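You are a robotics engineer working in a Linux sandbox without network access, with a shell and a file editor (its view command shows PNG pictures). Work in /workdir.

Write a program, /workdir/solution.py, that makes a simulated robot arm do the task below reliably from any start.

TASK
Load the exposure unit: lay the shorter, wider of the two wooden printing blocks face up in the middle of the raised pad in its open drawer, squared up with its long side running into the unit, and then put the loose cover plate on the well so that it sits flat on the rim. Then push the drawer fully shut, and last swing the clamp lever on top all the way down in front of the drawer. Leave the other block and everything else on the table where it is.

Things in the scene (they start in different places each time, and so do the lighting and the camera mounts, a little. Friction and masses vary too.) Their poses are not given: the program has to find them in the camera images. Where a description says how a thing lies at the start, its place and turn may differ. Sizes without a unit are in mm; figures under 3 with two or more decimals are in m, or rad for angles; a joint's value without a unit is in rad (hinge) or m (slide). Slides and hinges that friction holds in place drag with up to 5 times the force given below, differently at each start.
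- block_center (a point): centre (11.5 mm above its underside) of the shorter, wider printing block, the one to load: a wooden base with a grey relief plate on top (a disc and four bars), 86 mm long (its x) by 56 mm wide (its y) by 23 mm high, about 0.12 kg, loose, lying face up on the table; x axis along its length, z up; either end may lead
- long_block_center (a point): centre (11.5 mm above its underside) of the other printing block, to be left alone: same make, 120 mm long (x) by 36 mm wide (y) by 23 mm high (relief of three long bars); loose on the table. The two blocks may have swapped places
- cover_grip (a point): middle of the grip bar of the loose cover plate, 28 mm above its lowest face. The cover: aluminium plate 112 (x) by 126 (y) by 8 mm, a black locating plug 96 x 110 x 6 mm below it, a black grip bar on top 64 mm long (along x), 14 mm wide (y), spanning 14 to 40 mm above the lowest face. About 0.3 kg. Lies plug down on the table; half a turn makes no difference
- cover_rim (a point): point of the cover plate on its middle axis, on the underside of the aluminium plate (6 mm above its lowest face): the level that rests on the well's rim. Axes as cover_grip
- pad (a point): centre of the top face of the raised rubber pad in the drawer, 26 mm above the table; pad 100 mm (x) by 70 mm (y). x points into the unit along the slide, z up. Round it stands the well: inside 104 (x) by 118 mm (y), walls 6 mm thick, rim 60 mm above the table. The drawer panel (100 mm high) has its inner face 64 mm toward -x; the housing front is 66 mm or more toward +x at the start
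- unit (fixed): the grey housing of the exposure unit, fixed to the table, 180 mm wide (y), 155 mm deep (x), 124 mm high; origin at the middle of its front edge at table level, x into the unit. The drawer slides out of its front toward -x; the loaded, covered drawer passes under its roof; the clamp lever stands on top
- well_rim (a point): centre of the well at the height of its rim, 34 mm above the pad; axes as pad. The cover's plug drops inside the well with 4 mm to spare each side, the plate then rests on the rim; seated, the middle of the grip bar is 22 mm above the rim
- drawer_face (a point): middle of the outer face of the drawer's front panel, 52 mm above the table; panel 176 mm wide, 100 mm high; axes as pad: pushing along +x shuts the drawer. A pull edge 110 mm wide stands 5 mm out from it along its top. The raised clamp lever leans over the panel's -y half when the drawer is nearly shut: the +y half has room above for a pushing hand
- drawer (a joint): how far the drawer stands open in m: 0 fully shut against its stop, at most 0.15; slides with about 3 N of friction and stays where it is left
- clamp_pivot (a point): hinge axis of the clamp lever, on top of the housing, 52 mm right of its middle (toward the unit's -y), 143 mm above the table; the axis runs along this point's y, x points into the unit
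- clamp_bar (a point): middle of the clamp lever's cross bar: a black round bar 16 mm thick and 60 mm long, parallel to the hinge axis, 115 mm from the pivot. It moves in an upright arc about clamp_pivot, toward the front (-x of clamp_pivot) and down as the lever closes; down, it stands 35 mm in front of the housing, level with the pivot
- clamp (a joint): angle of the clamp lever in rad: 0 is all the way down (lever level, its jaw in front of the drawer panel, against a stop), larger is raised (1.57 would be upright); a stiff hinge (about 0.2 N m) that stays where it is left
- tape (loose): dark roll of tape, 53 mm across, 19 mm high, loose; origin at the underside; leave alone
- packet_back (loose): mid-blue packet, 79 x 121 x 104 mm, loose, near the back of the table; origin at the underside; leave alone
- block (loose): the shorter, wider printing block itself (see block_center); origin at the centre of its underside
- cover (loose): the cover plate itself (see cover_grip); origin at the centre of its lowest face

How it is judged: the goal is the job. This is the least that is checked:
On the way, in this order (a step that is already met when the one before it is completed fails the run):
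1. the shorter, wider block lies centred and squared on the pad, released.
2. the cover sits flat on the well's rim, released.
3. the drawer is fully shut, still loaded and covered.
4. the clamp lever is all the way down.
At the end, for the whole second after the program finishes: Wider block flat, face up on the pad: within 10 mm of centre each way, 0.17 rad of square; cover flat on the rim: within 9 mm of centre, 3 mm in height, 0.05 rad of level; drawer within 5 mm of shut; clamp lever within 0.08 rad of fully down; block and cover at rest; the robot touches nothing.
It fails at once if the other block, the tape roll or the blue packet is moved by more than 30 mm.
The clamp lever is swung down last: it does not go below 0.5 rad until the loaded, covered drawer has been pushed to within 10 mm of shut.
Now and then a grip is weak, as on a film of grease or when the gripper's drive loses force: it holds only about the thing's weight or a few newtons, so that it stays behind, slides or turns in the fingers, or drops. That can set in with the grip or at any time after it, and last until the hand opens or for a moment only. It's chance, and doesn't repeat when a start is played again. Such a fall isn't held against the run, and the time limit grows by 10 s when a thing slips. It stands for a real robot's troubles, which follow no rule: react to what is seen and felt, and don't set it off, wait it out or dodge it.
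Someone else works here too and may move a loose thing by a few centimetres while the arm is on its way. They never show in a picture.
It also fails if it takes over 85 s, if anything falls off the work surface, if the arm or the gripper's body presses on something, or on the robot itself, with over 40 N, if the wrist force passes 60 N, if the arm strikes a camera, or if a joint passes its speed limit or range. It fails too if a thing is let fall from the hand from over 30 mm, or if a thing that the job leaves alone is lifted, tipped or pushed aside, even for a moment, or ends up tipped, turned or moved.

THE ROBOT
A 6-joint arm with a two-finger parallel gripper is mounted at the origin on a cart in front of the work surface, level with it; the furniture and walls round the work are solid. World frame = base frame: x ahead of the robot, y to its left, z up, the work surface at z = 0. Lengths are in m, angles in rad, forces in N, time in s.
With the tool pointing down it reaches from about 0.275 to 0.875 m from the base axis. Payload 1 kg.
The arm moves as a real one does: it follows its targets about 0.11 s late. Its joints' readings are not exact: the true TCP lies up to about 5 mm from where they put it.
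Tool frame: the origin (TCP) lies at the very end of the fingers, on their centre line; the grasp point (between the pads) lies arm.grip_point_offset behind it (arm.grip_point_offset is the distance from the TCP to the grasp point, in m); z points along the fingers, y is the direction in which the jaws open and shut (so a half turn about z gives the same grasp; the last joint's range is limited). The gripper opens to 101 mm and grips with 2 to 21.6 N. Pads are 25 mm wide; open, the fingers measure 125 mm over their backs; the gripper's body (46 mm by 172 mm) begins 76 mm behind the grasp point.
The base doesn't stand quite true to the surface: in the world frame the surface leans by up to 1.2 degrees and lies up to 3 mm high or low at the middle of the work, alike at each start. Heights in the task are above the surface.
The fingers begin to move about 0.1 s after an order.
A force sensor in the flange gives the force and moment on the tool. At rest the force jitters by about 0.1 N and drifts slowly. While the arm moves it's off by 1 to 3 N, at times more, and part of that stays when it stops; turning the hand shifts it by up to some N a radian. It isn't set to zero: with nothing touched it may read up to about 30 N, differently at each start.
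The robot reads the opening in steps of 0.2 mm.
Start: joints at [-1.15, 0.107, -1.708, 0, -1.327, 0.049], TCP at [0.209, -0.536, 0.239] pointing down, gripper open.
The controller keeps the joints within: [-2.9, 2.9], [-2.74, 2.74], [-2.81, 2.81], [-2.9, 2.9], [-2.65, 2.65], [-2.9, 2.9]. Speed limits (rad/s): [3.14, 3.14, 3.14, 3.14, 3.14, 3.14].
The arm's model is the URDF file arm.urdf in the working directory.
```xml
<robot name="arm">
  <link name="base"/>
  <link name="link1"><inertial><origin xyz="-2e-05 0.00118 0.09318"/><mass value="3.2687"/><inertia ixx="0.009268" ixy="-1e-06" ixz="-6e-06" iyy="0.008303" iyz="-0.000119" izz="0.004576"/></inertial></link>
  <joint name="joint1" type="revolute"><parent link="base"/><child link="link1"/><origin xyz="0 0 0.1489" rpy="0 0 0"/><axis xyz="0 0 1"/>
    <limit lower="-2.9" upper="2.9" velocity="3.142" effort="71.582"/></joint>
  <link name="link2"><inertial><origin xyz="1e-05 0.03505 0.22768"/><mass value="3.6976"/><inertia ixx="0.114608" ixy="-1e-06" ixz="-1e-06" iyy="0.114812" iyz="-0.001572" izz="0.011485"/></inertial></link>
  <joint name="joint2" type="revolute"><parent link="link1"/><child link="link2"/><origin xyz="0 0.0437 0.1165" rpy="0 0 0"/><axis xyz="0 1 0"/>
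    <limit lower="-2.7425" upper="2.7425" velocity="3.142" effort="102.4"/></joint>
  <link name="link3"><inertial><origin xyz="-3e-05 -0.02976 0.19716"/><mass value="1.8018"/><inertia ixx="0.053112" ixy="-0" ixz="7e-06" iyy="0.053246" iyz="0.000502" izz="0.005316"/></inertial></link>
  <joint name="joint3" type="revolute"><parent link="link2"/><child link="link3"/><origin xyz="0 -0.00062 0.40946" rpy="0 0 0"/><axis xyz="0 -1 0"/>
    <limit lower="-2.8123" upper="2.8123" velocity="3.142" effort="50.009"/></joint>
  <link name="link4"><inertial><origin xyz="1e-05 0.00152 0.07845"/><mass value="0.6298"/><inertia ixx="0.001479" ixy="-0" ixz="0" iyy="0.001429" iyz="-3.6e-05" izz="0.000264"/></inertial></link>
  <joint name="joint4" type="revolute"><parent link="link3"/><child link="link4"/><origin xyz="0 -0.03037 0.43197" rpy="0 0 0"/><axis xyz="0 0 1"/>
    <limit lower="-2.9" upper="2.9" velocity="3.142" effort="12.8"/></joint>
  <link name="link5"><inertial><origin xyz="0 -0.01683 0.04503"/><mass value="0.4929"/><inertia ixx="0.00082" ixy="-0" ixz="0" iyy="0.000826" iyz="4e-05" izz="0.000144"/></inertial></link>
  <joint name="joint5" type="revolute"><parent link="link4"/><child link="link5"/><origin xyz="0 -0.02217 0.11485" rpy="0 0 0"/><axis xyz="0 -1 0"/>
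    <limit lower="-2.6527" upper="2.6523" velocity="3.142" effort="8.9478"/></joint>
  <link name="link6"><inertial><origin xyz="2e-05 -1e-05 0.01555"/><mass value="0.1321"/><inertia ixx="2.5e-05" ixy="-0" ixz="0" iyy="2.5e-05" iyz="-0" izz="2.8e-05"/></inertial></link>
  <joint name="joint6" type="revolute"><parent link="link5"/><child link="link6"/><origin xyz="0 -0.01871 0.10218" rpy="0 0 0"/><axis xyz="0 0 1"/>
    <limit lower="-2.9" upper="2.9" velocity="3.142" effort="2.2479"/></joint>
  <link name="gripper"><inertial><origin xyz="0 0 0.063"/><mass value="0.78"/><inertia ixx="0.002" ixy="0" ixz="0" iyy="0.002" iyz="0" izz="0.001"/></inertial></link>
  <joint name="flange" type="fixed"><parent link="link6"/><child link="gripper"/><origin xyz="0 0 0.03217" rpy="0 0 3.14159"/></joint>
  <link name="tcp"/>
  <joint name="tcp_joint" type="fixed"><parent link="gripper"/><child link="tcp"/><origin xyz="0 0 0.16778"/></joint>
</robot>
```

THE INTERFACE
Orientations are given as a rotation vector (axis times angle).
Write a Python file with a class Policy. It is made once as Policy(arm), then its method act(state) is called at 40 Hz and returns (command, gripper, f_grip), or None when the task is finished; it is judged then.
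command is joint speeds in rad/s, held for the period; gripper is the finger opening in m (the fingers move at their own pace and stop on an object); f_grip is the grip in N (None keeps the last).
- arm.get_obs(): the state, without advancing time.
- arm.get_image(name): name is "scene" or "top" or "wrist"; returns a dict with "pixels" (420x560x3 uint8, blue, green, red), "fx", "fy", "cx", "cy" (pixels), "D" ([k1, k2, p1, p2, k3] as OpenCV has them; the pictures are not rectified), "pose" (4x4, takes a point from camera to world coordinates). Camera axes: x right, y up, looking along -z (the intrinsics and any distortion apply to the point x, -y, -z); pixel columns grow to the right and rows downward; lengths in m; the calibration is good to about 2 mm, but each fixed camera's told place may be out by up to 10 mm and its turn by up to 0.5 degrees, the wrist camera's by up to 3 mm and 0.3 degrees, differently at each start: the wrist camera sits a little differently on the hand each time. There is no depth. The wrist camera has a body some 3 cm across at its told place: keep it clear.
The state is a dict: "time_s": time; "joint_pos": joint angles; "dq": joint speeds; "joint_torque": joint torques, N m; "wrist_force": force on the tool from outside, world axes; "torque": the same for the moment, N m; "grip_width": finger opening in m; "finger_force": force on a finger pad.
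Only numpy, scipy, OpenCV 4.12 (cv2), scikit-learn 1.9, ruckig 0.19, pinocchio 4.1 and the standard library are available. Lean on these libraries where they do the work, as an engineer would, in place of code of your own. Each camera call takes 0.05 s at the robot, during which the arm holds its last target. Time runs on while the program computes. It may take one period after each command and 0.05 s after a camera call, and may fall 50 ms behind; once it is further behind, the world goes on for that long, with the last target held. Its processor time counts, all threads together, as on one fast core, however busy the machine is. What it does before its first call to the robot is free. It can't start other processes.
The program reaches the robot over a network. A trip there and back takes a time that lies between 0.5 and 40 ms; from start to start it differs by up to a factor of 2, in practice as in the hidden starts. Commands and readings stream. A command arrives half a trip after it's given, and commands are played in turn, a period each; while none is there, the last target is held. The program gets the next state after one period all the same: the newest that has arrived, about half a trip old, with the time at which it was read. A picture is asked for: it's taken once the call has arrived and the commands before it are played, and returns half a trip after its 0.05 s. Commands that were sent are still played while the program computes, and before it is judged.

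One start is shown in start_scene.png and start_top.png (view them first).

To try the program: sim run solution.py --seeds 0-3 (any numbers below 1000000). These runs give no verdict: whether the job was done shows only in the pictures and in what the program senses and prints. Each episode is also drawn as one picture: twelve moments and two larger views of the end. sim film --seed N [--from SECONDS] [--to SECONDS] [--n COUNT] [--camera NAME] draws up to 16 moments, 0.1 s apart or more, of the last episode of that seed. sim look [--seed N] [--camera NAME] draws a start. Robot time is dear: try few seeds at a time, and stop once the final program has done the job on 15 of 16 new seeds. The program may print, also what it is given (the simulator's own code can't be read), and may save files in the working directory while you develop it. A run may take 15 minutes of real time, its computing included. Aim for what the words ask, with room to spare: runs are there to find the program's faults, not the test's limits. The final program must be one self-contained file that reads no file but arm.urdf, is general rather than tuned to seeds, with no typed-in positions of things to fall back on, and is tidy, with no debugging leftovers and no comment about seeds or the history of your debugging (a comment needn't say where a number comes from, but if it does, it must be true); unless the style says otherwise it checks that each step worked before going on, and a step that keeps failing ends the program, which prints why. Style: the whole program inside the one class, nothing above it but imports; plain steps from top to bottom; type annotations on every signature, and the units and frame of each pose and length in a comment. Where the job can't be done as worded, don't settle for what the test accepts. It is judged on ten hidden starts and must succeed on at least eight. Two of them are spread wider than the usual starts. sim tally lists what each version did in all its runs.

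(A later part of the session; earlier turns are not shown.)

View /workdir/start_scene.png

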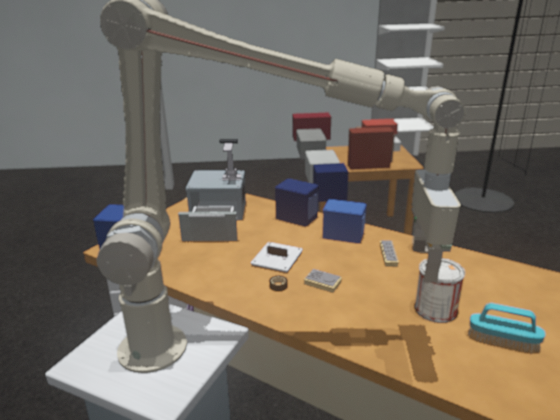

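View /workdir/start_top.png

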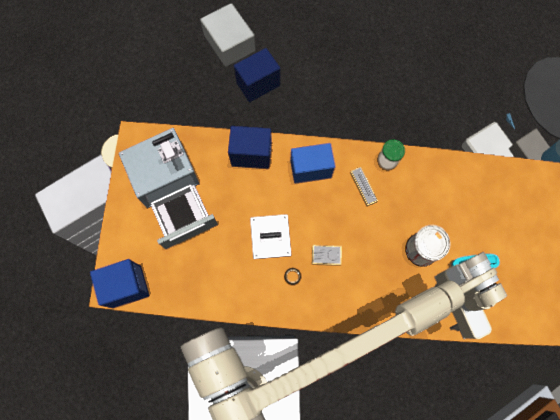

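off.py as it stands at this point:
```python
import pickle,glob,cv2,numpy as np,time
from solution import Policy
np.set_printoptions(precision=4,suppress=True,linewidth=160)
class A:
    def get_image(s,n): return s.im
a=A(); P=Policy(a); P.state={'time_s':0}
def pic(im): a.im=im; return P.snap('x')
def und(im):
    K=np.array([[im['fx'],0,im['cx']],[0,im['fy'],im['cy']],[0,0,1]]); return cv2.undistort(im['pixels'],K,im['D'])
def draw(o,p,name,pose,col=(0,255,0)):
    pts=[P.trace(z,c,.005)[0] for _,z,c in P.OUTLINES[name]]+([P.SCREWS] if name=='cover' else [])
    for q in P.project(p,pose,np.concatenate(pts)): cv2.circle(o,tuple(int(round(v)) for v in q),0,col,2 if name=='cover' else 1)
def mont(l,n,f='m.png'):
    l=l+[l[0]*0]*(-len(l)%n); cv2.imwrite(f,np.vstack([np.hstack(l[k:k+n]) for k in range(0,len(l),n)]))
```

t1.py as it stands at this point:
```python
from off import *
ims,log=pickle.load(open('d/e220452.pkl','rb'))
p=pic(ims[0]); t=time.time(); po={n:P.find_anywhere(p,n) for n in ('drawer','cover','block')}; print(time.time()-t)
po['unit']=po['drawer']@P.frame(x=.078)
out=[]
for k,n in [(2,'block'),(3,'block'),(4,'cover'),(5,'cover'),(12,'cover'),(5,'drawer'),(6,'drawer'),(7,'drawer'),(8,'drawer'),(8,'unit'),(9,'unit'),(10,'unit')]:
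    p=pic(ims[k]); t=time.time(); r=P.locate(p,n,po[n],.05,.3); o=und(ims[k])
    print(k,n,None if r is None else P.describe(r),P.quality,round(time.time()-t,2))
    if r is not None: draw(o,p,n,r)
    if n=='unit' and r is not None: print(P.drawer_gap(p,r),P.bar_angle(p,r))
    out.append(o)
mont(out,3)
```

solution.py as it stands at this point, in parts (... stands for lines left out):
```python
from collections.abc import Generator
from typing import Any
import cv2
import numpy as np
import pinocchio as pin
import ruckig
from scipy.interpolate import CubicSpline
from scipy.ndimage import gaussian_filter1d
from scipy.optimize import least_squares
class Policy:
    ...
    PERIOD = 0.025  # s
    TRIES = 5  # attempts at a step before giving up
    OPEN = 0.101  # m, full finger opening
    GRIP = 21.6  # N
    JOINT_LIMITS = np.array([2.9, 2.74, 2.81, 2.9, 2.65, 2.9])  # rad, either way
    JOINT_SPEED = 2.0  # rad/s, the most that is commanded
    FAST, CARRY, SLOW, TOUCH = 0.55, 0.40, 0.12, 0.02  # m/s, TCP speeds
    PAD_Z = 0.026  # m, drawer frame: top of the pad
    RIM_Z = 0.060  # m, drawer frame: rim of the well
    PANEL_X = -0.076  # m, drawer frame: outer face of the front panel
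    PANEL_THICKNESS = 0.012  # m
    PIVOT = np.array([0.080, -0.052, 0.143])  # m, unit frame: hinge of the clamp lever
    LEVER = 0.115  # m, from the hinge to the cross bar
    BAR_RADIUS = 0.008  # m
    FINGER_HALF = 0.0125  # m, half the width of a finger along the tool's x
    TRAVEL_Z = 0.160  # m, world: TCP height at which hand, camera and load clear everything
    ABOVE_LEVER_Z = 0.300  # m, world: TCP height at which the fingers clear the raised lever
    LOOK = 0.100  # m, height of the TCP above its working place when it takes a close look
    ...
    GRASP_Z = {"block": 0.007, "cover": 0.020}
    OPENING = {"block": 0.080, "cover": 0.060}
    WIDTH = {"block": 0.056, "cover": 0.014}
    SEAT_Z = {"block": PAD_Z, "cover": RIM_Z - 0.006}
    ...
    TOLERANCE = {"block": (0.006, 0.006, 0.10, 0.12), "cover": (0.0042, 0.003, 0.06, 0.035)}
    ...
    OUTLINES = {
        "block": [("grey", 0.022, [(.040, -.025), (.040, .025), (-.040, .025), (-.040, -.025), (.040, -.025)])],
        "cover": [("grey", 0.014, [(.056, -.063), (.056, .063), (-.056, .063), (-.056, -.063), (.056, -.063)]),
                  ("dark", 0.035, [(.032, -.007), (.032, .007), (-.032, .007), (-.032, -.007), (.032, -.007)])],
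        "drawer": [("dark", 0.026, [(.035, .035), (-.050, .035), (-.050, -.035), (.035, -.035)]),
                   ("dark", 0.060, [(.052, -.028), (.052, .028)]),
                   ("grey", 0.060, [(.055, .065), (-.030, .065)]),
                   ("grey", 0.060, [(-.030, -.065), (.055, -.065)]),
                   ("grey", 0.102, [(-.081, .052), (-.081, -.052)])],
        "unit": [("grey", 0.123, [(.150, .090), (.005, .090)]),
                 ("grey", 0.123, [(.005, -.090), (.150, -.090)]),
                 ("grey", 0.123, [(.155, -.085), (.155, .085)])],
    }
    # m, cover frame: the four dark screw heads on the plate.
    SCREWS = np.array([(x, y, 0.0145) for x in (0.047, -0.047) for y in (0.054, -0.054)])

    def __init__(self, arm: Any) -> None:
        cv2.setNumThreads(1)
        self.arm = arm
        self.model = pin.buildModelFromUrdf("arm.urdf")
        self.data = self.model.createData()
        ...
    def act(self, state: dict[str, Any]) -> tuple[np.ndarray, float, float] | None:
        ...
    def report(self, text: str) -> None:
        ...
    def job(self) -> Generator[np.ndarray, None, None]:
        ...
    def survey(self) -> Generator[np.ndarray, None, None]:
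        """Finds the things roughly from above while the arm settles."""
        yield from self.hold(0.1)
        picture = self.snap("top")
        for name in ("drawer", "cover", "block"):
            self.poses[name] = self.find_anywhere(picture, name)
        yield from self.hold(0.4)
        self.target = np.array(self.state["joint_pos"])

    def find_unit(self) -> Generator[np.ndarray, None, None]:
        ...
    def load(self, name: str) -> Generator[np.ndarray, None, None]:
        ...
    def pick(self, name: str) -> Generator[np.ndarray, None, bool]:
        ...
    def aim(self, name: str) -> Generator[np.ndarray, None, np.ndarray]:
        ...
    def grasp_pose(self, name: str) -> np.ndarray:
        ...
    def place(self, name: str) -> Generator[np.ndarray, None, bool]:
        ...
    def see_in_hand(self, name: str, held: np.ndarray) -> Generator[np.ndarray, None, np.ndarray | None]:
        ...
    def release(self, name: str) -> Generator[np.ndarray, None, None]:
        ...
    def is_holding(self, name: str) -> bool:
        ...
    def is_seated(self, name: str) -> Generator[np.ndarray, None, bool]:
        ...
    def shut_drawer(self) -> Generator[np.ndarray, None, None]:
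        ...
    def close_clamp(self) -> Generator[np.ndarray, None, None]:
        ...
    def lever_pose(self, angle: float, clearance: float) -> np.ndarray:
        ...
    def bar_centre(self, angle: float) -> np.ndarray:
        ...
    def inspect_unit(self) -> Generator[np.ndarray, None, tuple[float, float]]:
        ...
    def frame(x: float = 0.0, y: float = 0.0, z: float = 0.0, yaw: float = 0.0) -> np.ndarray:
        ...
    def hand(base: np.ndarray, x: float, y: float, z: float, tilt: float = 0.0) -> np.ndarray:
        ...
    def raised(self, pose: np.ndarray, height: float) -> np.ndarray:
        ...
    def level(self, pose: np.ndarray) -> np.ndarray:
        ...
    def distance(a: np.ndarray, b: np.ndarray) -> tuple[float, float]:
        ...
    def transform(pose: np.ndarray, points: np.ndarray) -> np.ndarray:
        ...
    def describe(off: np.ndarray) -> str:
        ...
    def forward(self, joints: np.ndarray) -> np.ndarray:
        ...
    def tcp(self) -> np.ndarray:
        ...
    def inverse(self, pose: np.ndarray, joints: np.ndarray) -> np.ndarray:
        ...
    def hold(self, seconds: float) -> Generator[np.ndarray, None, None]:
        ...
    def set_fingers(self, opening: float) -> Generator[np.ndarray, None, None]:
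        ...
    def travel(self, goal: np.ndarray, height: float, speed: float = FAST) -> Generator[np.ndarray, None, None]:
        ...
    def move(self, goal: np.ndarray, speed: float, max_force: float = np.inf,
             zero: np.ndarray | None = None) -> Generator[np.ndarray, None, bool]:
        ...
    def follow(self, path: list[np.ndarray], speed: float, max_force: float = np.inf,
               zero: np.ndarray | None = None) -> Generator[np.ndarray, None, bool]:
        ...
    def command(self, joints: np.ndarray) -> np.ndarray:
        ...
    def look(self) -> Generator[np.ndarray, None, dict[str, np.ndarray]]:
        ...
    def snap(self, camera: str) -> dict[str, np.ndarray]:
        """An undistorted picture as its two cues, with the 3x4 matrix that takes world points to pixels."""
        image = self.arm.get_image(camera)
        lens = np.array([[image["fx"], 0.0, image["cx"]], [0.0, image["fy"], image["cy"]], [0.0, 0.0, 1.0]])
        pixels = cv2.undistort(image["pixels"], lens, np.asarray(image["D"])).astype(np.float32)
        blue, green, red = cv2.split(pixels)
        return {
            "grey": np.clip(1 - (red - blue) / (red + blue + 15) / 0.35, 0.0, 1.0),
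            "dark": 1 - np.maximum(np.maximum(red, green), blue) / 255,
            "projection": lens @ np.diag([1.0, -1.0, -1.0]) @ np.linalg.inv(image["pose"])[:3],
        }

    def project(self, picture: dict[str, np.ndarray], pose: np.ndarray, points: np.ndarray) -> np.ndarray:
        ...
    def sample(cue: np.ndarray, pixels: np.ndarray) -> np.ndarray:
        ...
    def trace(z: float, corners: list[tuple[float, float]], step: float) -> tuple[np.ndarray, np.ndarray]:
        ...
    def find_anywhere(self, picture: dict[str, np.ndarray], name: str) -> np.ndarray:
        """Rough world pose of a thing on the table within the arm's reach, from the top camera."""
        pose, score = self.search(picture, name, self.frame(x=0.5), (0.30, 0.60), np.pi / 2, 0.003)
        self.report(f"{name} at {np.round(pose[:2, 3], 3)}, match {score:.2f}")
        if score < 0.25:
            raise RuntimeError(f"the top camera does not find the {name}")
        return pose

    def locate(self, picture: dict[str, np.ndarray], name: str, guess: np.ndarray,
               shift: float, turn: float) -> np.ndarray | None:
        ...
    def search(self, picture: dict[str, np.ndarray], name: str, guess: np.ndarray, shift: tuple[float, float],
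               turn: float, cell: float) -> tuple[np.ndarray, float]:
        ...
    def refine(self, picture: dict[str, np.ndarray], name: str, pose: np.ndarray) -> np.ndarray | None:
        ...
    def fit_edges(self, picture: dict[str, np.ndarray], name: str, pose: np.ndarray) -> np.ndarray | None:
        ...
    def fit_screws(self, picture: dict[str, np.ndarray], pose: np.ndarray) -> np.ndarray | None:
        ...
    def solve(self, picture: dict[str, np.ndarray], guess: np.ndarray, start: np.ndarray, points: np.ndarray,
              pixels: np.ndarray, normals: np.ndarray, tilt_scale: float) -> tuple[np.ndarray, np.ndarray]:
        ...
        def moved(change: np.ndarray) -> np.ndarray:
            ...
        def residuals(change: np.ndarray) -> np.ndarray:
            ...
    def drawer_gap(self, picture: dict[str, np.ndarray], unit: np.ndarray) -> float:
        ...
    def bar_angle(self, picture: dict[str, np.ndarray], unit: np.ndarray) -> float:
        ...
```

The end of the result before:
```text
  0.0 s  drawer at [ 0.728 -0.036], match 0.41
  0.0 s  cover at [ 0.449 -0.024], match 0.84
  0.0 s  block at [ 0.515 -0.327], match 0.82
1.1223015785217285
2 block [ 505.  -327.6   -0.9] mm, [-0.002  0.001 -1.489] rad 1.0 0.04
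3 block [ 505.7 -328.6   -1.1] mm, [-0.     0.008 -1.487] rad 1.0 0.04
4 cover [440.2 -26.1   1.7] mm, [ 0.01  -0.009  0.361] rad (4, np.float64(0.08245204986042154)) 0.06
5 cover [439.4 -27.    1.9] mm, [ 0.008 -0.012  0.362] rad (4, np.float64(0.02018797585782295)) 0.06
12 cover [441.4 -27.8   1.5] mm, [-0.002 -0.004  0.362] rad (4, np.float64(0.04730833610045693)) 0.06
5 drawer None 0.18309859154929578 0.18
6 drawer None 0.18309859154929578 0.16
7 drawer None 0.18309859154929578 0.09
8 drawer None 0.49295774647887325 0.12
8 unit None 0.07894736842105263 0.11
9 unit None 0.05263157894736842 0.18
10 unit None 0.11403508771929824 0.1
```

```bash
cd /workdir; python - <<'E'
s=open('solution.py').read()
s=s.replace('''        "unit": [("grey", 0.123, [(.150''','''        "well": [("dark", 0.026, [(.050, -.035), (.050, .035), (-.050, .035), (-.050, -.035), (.050, -.035)]),
                 ("dark", 0.060, [(.051, -.058), (.051, .058), (-.051, .058), (-.051, -.058), (.051, -.058)]),
                 ("dark", 0.060, [(.059, -.066), (-.059, -.066), (-.059, .066), (.059, .066), (.059, -.066)]),
                 ("grey", 0.102, [(-.079, .088), (-.079, -.088)])],
        "unit": [("grey", 0.123, [(.150''')
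s=s.replace('''        for name in ("drawer", "cover", "block"):
            self.poses[name] = self.find_anywhere(picture, name)
''','''        self.poses["drawer"] = self.find_anywhere(picture, "well")
        self.poses["cover"] = self.find_anywhere(picture, "cover")
        self.poses["block"] = self.find_anywhere(picture, "block")
''')
s=s.replace('''        return {
            "grey": np.clip(1 - (red - blue) / (red + blue + 15) / 0.35, 0.0, 1.0),''','''        warmth = (red - blue) / (red + blue + 15)  # about 0.5 on the table, 0.3 on wood, under -0.3 on blue
        return {
            "grey": np.clip(np.minimum(1 - warmth / 0.35, 2 + warmth / 0.2), 0.0, 1.0),''')
open('solution.py','w').write(s)
E
sed -i "s/po={n:P.find_anywhere(p,n) for n in ('drawer','cover','block')}/po={n:P.find_anywhere(p,n) for n in ('well','cover','block')}; po['drawer']=po['well']/" t1.py; python t1.py
cat > t2.py <<'E'
from off import *
import sys
ims,log=pickle.load(open('d/e220452.pkl','rb'))
out=[];P.report=lambda t:None
for i in range(int(sys.argv[1]),int(sys.argv[2])):
    im=dict(ims[0],pixels=cv2.imread(f'pics/look_{i}.png')); p=pic(im); o=und(im); sc=[]
    for n in ('well','cover','block'):
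        r,s=P.search(p,n,P.frame(x=.5),(.3,.6),np.pi/2,.003); sc.append(round(s,2)); draw(o,p,n,r,(0,0,255) if n=='block' else (0,255,0)); sc.append(np.round([*r[:2,3],np.arctan2(r[1,0],r[0,0])],2))
    print(i,*sc); out.append(o[80:330,70:450])
mont(out,5,'m2.png')
E
python t2.py 11 51
```

View /workdir/m2.png

View /workdir/m.png

```text
  0.0 s  well at [0.518 0.216], match 0.26
  0.0 s  cover at [ 0.449 -0.024], match 0.84
  0.0 s  block at [ 0.515 -0.327], match 0.82
1.0848116874694824
2 block [ 505.  -327.6   -0.9] mm, [-0.002  0.001 -1.489] rad 1.0 0.05
3 block [ 505.7 -328.6   -1.1] mm, [-0.     0.008 -1.487] rad 1.0 0.05
4 cover [440.2 -26.1   1.7] mm, [ 0.01  -0.009  0.361] rad (4, np.float64(0.08245204986042154)) 0.07
5 cover [439.4 -27.    1.9] mm, [ 0.008 -0.012  0.362] rad (4, np.float64(0.02018797585782295)) 0.08
12 cover [441.4 -27.8   1.5] mm, [-0.002 -0.004  0.362] rad (4, np.float64(0.04730833610045693)) 0.06
5 drawer [502.2 207.1  20. ] mm, [0.099 0.139 0.389] rad 0.6619718309859155 0.15
6 drawer [509.9 212.1   3.1] mm, [-0.005 -0.018  0.398] rad 0.9507042253521126 0.13
7 drawer [509.7 211.9   1.8] mm, [-0.001 -0.012  0.398] rad 0.9929577464788732 0.13
8 drawer [509.8 212.    5.7] mm, [-0.026 -0.028  0.404] rad 0.8169014084507042 0.12
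8 unit [580.3 243.2   0.3] mm, [0.011 0.001 0.4  ] rad 0.7192982456140351 0.09
-0.005999999999999997 1.4650000000000016
9 unit [579.8 242.    1.8] mm, [ 0.002 -0.001  0.397] rad 0.7368421052631579 0.1
0.14300000000000013 1.4600000000000015
10 unit None 0.34210526315789475 0.09
11 0.23 [ 0.45  0.21 -1.07] 0.76 [0.43 0.   0.  ] 0.68 [ 0.52 -0.27  0.64]
12 0.24 [ 0.47  0.2  -1.  ] 0.87 [ 0.43 -0.18 -1.  ] 0.77 [ 0.6  -0.3  -0.93]
13 0.23 [0.49 0.21 0.43] 0.76 [ 0.51 -0.07 -1.43] 0.72 [ 0.6  -0.31 -0.14]
14 0.23 [ 0.53  0.13 -1.  ] 0.87 [ 0.43 -0.08  0.71] 0.78 [ 0.32 -0.27 -0.86]
15 0.22 [0.59 0.17 0.36] 0.8 [ 0.42 -0.14 -0.21] 0.79 [ 0.5  -0.43 -0.57]
16 0.22 [0.52 0.14 0.5 ] 0.83 [ 0.55 -0.12  1.29] 0.76 [ 0.44 -0.29  0.57]
17 0.2 [0.52 0.2  0.5 ] 0.85 [ 0.42 -0.14 -0.5 ] 0.76 [ 0.49 -0.37 -0.5 ]
18 0.19 [ 0.55  0.12 -1.07] 0.81 [ 0.42 -0.16  0.93] 0.89 [ 0.49 -0.41 -1.57]
19 0.27 [0.54 0.22 0.36] 0.82 [ 0.46 -0.12 -0.5 ] 0.8 [ 0.55 -0.4   0.5 ]
20 0.24 [0.48 0.22 0.43] 0.82 [ 0.39 -0.15 -1.21] 0.79 [ 0.51 -0.31 -0.93]
21 0.17 [0.54 0.16 0.43] 0.77 [ 0.42 -0.1   0.  ] 0.77 [ 0.47 -0.24 -1.  ]
22 0.19 [0.5  0.16 0.5 ] 0.78 [ 0.47 -0.16  0.43] 0.74 [ 0.36 -0.38 -0.93]
23 0.24 [0.51 0.1  0.36] 0.8 [ 0.46 -0.22 -1.43] 0.74 [ 0.6  -0.31  0.64]
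24 0.22 [ 0.57  0.1  -1.07] 0.81 [ 0.45 -0.16 -1.57] 0.82 [ 0.58 -0.33 -1.57]
25 0.21 [ 0.57  0.11 -1.07] 0.84 [ 0.43 -0.1  -1.43] 0.83 [ 0.49 -0.23 -0.29]
26 0.24 [0.53 0.08 0.5 ] 0.82 [ 0.46 -0.12  1.  ] 0.77 [ 0.49 -0.28 -1.29]
27 0.21 [ 0.48  0.17 -1.  ] 0.79 [ 0.43 -0.06  0.29] 0.75 [ 0.53 -0.2  -1.57]
28 0.22 [ 0.51  0.18 -1.14] 0.73 [ 0.52 -0.23  0.93] 0.77 [ 0.37 -0.3   0.86]
29 0.24 [0.52 0.23 0.43] 0.78 [ 0.52  0.04 -1.29] 0.8 [ 0.56 -0.23 -0.93]
30 0.22 [0.55 0.14 0.5 ] 0.85 [ 0.45 -0.16  0.21] 0.78 [ 0.52 -0.38  0.79]
31 0.23 [ 0.5   0.11 -0.93] 0.87 [ 0.42 -0.15 -0.64] 0.74 [ 0.59 -0.4   1.07]
32 0.21 [0.49 0.19 0.64] 0.77 [ 0.51 -0.04 -1.  ] 0.74 [ 0.47 -0.32  0.79]
33 0.23 [0.54 0.16 0.5 ] 0.81 [ 0.51 -0.08 -0.36] 0.76 [ 0.6  -0.34 -1.29]
34 0.18 [0.52 0.13 0.43] 0.78 [ 0.57 -0.09 -0.14] 0.79 [ 0.45 -0.25 -0.21]
35 0.23 [ 0.56  0.17 -1.14] 0.81 [ 0.49 -0.06 -0.36] 0.73 [ 0.56 -0.36  0.71]
36 0.22 [0.54 0.16 0.43] 0.8 [ 0.51 -0.14 -0.57] 0.7 [ 0.54 -0.45  1.43]
37 0.22 [0.55 0.14 0.71] 0.8 [ 0.48 -0.09  1.5 ] 0.75 [ 0.38 -0.3   1.14]
38 0.19 [0.5  0.2  0.57] 0.81 [ 0.5  -0.04 -0.43] 0.74 [ 0.63 -0.29 -1.07]
39 0.2 [0.56 0.2  0.57] 0.86 [ 0.59 -0.01  0.  ] 0.7 [ 0.51 -0.17 -1.14]
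40 0.26 [0.52 0.1  0.64] 0.81 [ 0.48 -0.21 -0.57] 0.8 [ 0.36 -0.32 -0.86]
41 0.25 [0.54 0.13 0.57] 0.84 [ 0.6  -0.07 -0.86] 0.76 [ 0.39 -0.33 -1.43]
42 0.18 [0.51 0.2  0.36] 0.85 [ 0.52 -0.15  0.21] 0.82 [ 0.6  -0.32  0.64]
43 0.22 [0.49 0.23 0.64] 0.83 [ 0.49  0.01 -0.36] 0.77 [ 0.56 -0.4  -0.21]
44 0.2 [ 0.52  0.12 -1.  ] 0.75 [ 0.48 -0.1   1.5 ] 0.77 [ 0.36 -0.26 -0.14]
45 0.21 [0.57 0.1  0.43] 0.87 [ 0.48 -0.08  0.93] 0.77 [ 0.42 -0.33 -1.43]
46 0.2 [ 0.56  0.16 -1.  ] 0.76 [ 0.48 -0.16  1.07] 0.66 [ 0.58 -0.26  1.  ]
47 0.22 [ 0.54  0.14 -1.14] 0.78 [ 0.45 -0.1  -0.21] 0.79 [ 0.6  -0.26  0.36]
48 0.24 [0.54 0.18 0.57] 0.78 [ 0.48 -0.17  0.07] 0.76 [ 0.4  -0.32 -0.57]
49 0.18 [ 0.52  0.18 -0.93] 0.81 [ 0.52 -0.02  1.5 ] 0.71 [ 0.37 -0.39  1.07]
50 0.23 [0.5  0.2  0.36] 0.84 [ 0.46 -0.07 -1.07] 0.77 [ 0.52 -0.27 -0.5 ]
```

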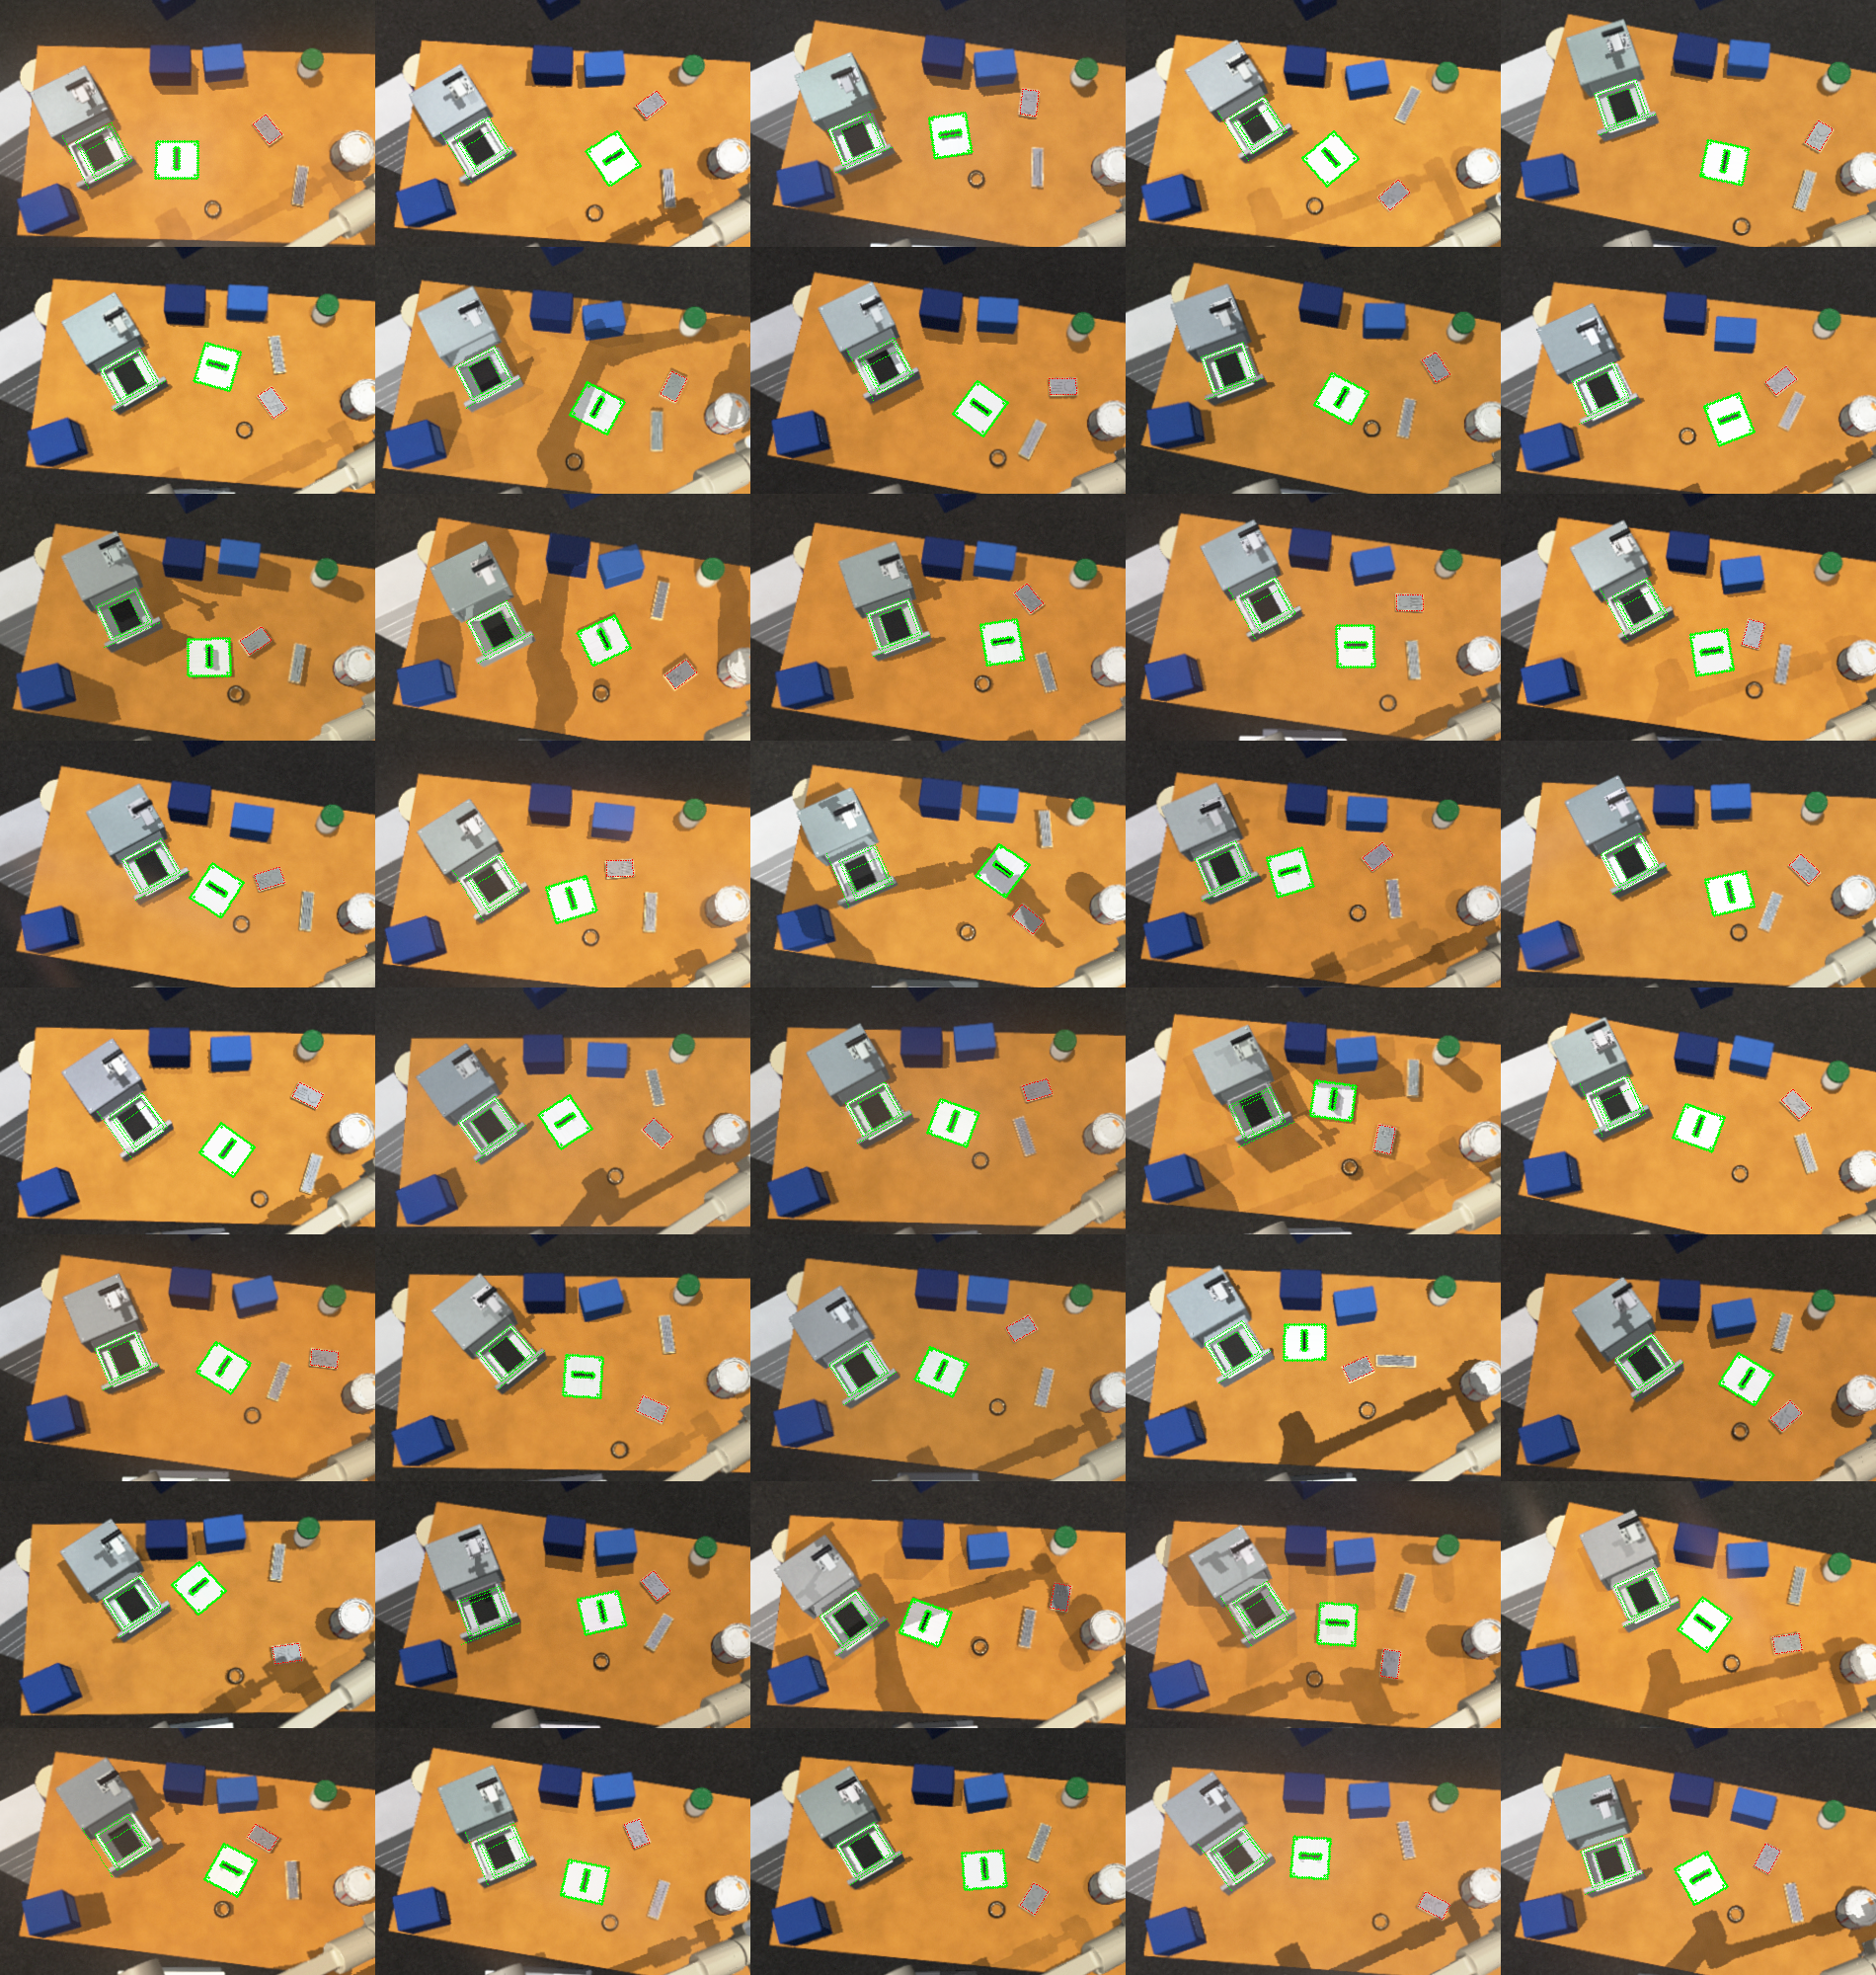

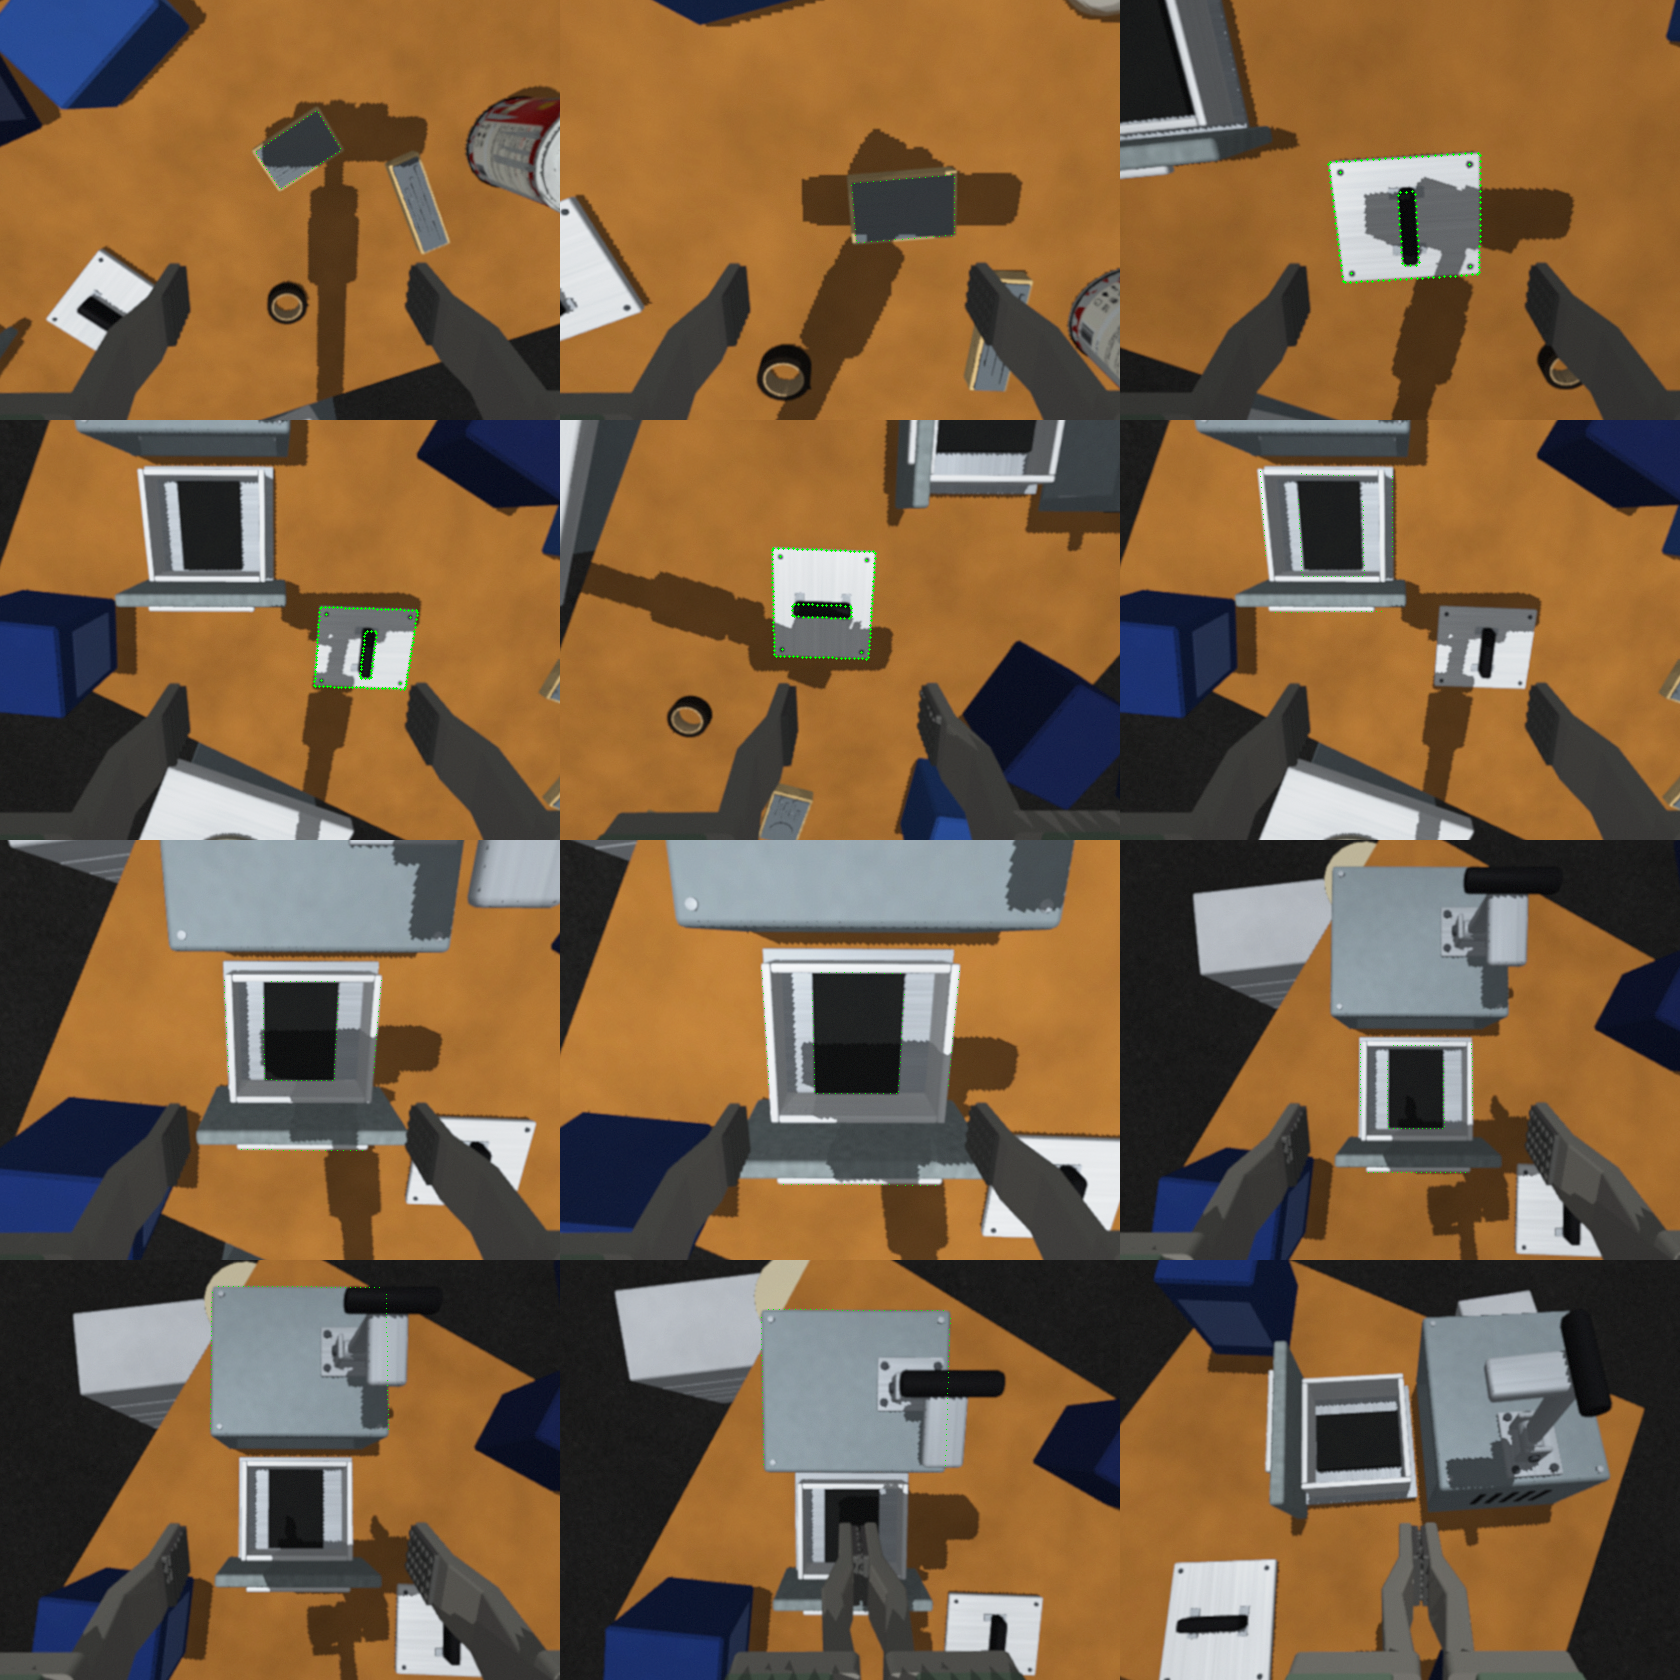

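```bash
cd /workdir; python - <<'E'
import re
s=open('solution.py').read()
a=s.index('        "well": ['); b=s.index('    }\n    # m, cover frame')
s=s[:a]+'''        "unit": [("grey", 0.122, [(0.0, -.070), (0.0, -.090), (.155, -.090), (.155, .090), (0.0, .090), (0.0, .040)]),
                 ("dark", 0.122, [(.155, .085), (.155, -.085)])],
        # Drawer frame: the pad, and the panel and the housing's sides wherever they stand out from the table.
        "open unit": [("dark", 0.026, [(.050, -.035), (.050, .035), (-.050, .035), (-.050, -.035), (.050, -.035)]),
                      ("grey", 0.102, [(-.064, .088), (-.078, .088), (-.078, -.088), (-.064, -.088)]),
                      ("grey", 0.0, [(-.076, .088), (-.076, -.088)]),
                      *[("grey", z, [(.220, .090), (.090, .090)]) for z in (0.0, 0.122)],
                      *[("grey", z, [(.090, -.090), (.220, -.090)]) for z in (0.0, 0.122)]],
'''+s[b:]
s=s.replace('find_anywhere(picture, "well")','find_anywhere(picture, "open unit")').replace('score < 0.25','score < 0.15')
open('solution.py','w').write(s)
E
sed -i "s/'well'/'open unit'/g" t1.py t2.py; python t1.py | tail -8; sed -i "s/for n in ('open unit','cover','block')/for n in ('open unit',)/" t2.py; time python t2.py 11 51 | paste - - 
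```

```text
5 drawer [502.2 207.2  20. ] mm, [0.1   0.14  0.389] rad 0.6408450704225352 0.1
6 drawer [509.9 212.1   3.1] mm, [-0.005 -0.018  0.398] rad 0.9507042253521126 0.09
7 drawer [509.7 211.9   1.8] mm, [-0.002 -0.012  0.398] rad 0.9859154929577465 0.09
8 drawer [509.8 211.9   5.7] mm, [-0.026 -0.028  0.405] rad 0.8098591549295775 0.09
8 unit None 0.489010989010989 0.09
9 unit [579.4 241.9   2.2] mm, [0.002 0.    0.396] rad 0.5659340659340659 0.09
0.14250000000000013 1.4600000000000015
10 unit None 0.2967032967032967 0.1
11 0.38 [0.45 0.23 0.5 ]	12 0.47 [0.47 0.22 0.57]
13 0.44 [0.49 0.21 0.43]	14 0.46 [0.53 0.14 0.57]
15 0.47 [0.59 0.16 0.36]	16 0.39 [0.52 0.14 0.5 ]
17 0.5 [0.53 0.2  0.5 ]	18 0.45 [0.55 0.13 0.5 ]
19 0.42 [0.54 0.22 0.36]	20 0.41 [0.48 0.22 0.43]
21 0.41 [0.54 0.16 0.43]	22 0.45 [0.5  0.16 0.5 ]
23 0.48 [0.51 0.1  0.36]	24 0.44 [0.58 0.11 0.5 ]
25 0.46 [0.57 0.13 0.5 ]	26 0.45 [0.53 0.08 0.5 ]
27 0.43 [0.48 0.19 0.57]	28 0.47 [0.51 0.2  0.43]
29 0.44 [0.53 0.24 0.43]	30 0.46 [0.55 0.14 0.5 ]
31 0.48 [0.5  0.13 0.64]	32 0.42 [0.49 0.19 0.64]
33 0.37 [0.54 0.16 0.5 ]	34 0.42 [0.52 0.13 0.43]
35 0.42 [0.54 0.18 0.43]	36 0.42 [0.54 0.16 0.43]
37 0.48 [0.55 0.14 0.71]	38 0.47 [0.5  0.2  0.57]
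39 0.4 [0.55 0.19 0.57]	40 0.43 [0.52 0.1  0.64]
41 0.43 [0.55 0.13 0.64]	42 0.37 [0.53 0.2  0.43]
43 0.47 [0.49 0.23 0.64]	44 0.4 [0.52 0.13 0.57]
45 0.38 [0.57 0.11 0.43]	46 0.34 [0.57 0.16 0.57]
47 0.48 [0.54 0.16 0.43]	48 0.42 [0.52 0.17 0.57]
49 0.39 [0.53 0.2  0.64]	50 0.39 [0.51 0.2  0.36]

real	1m18.202s
user	1m18.352s
sys	0m0.335s
```

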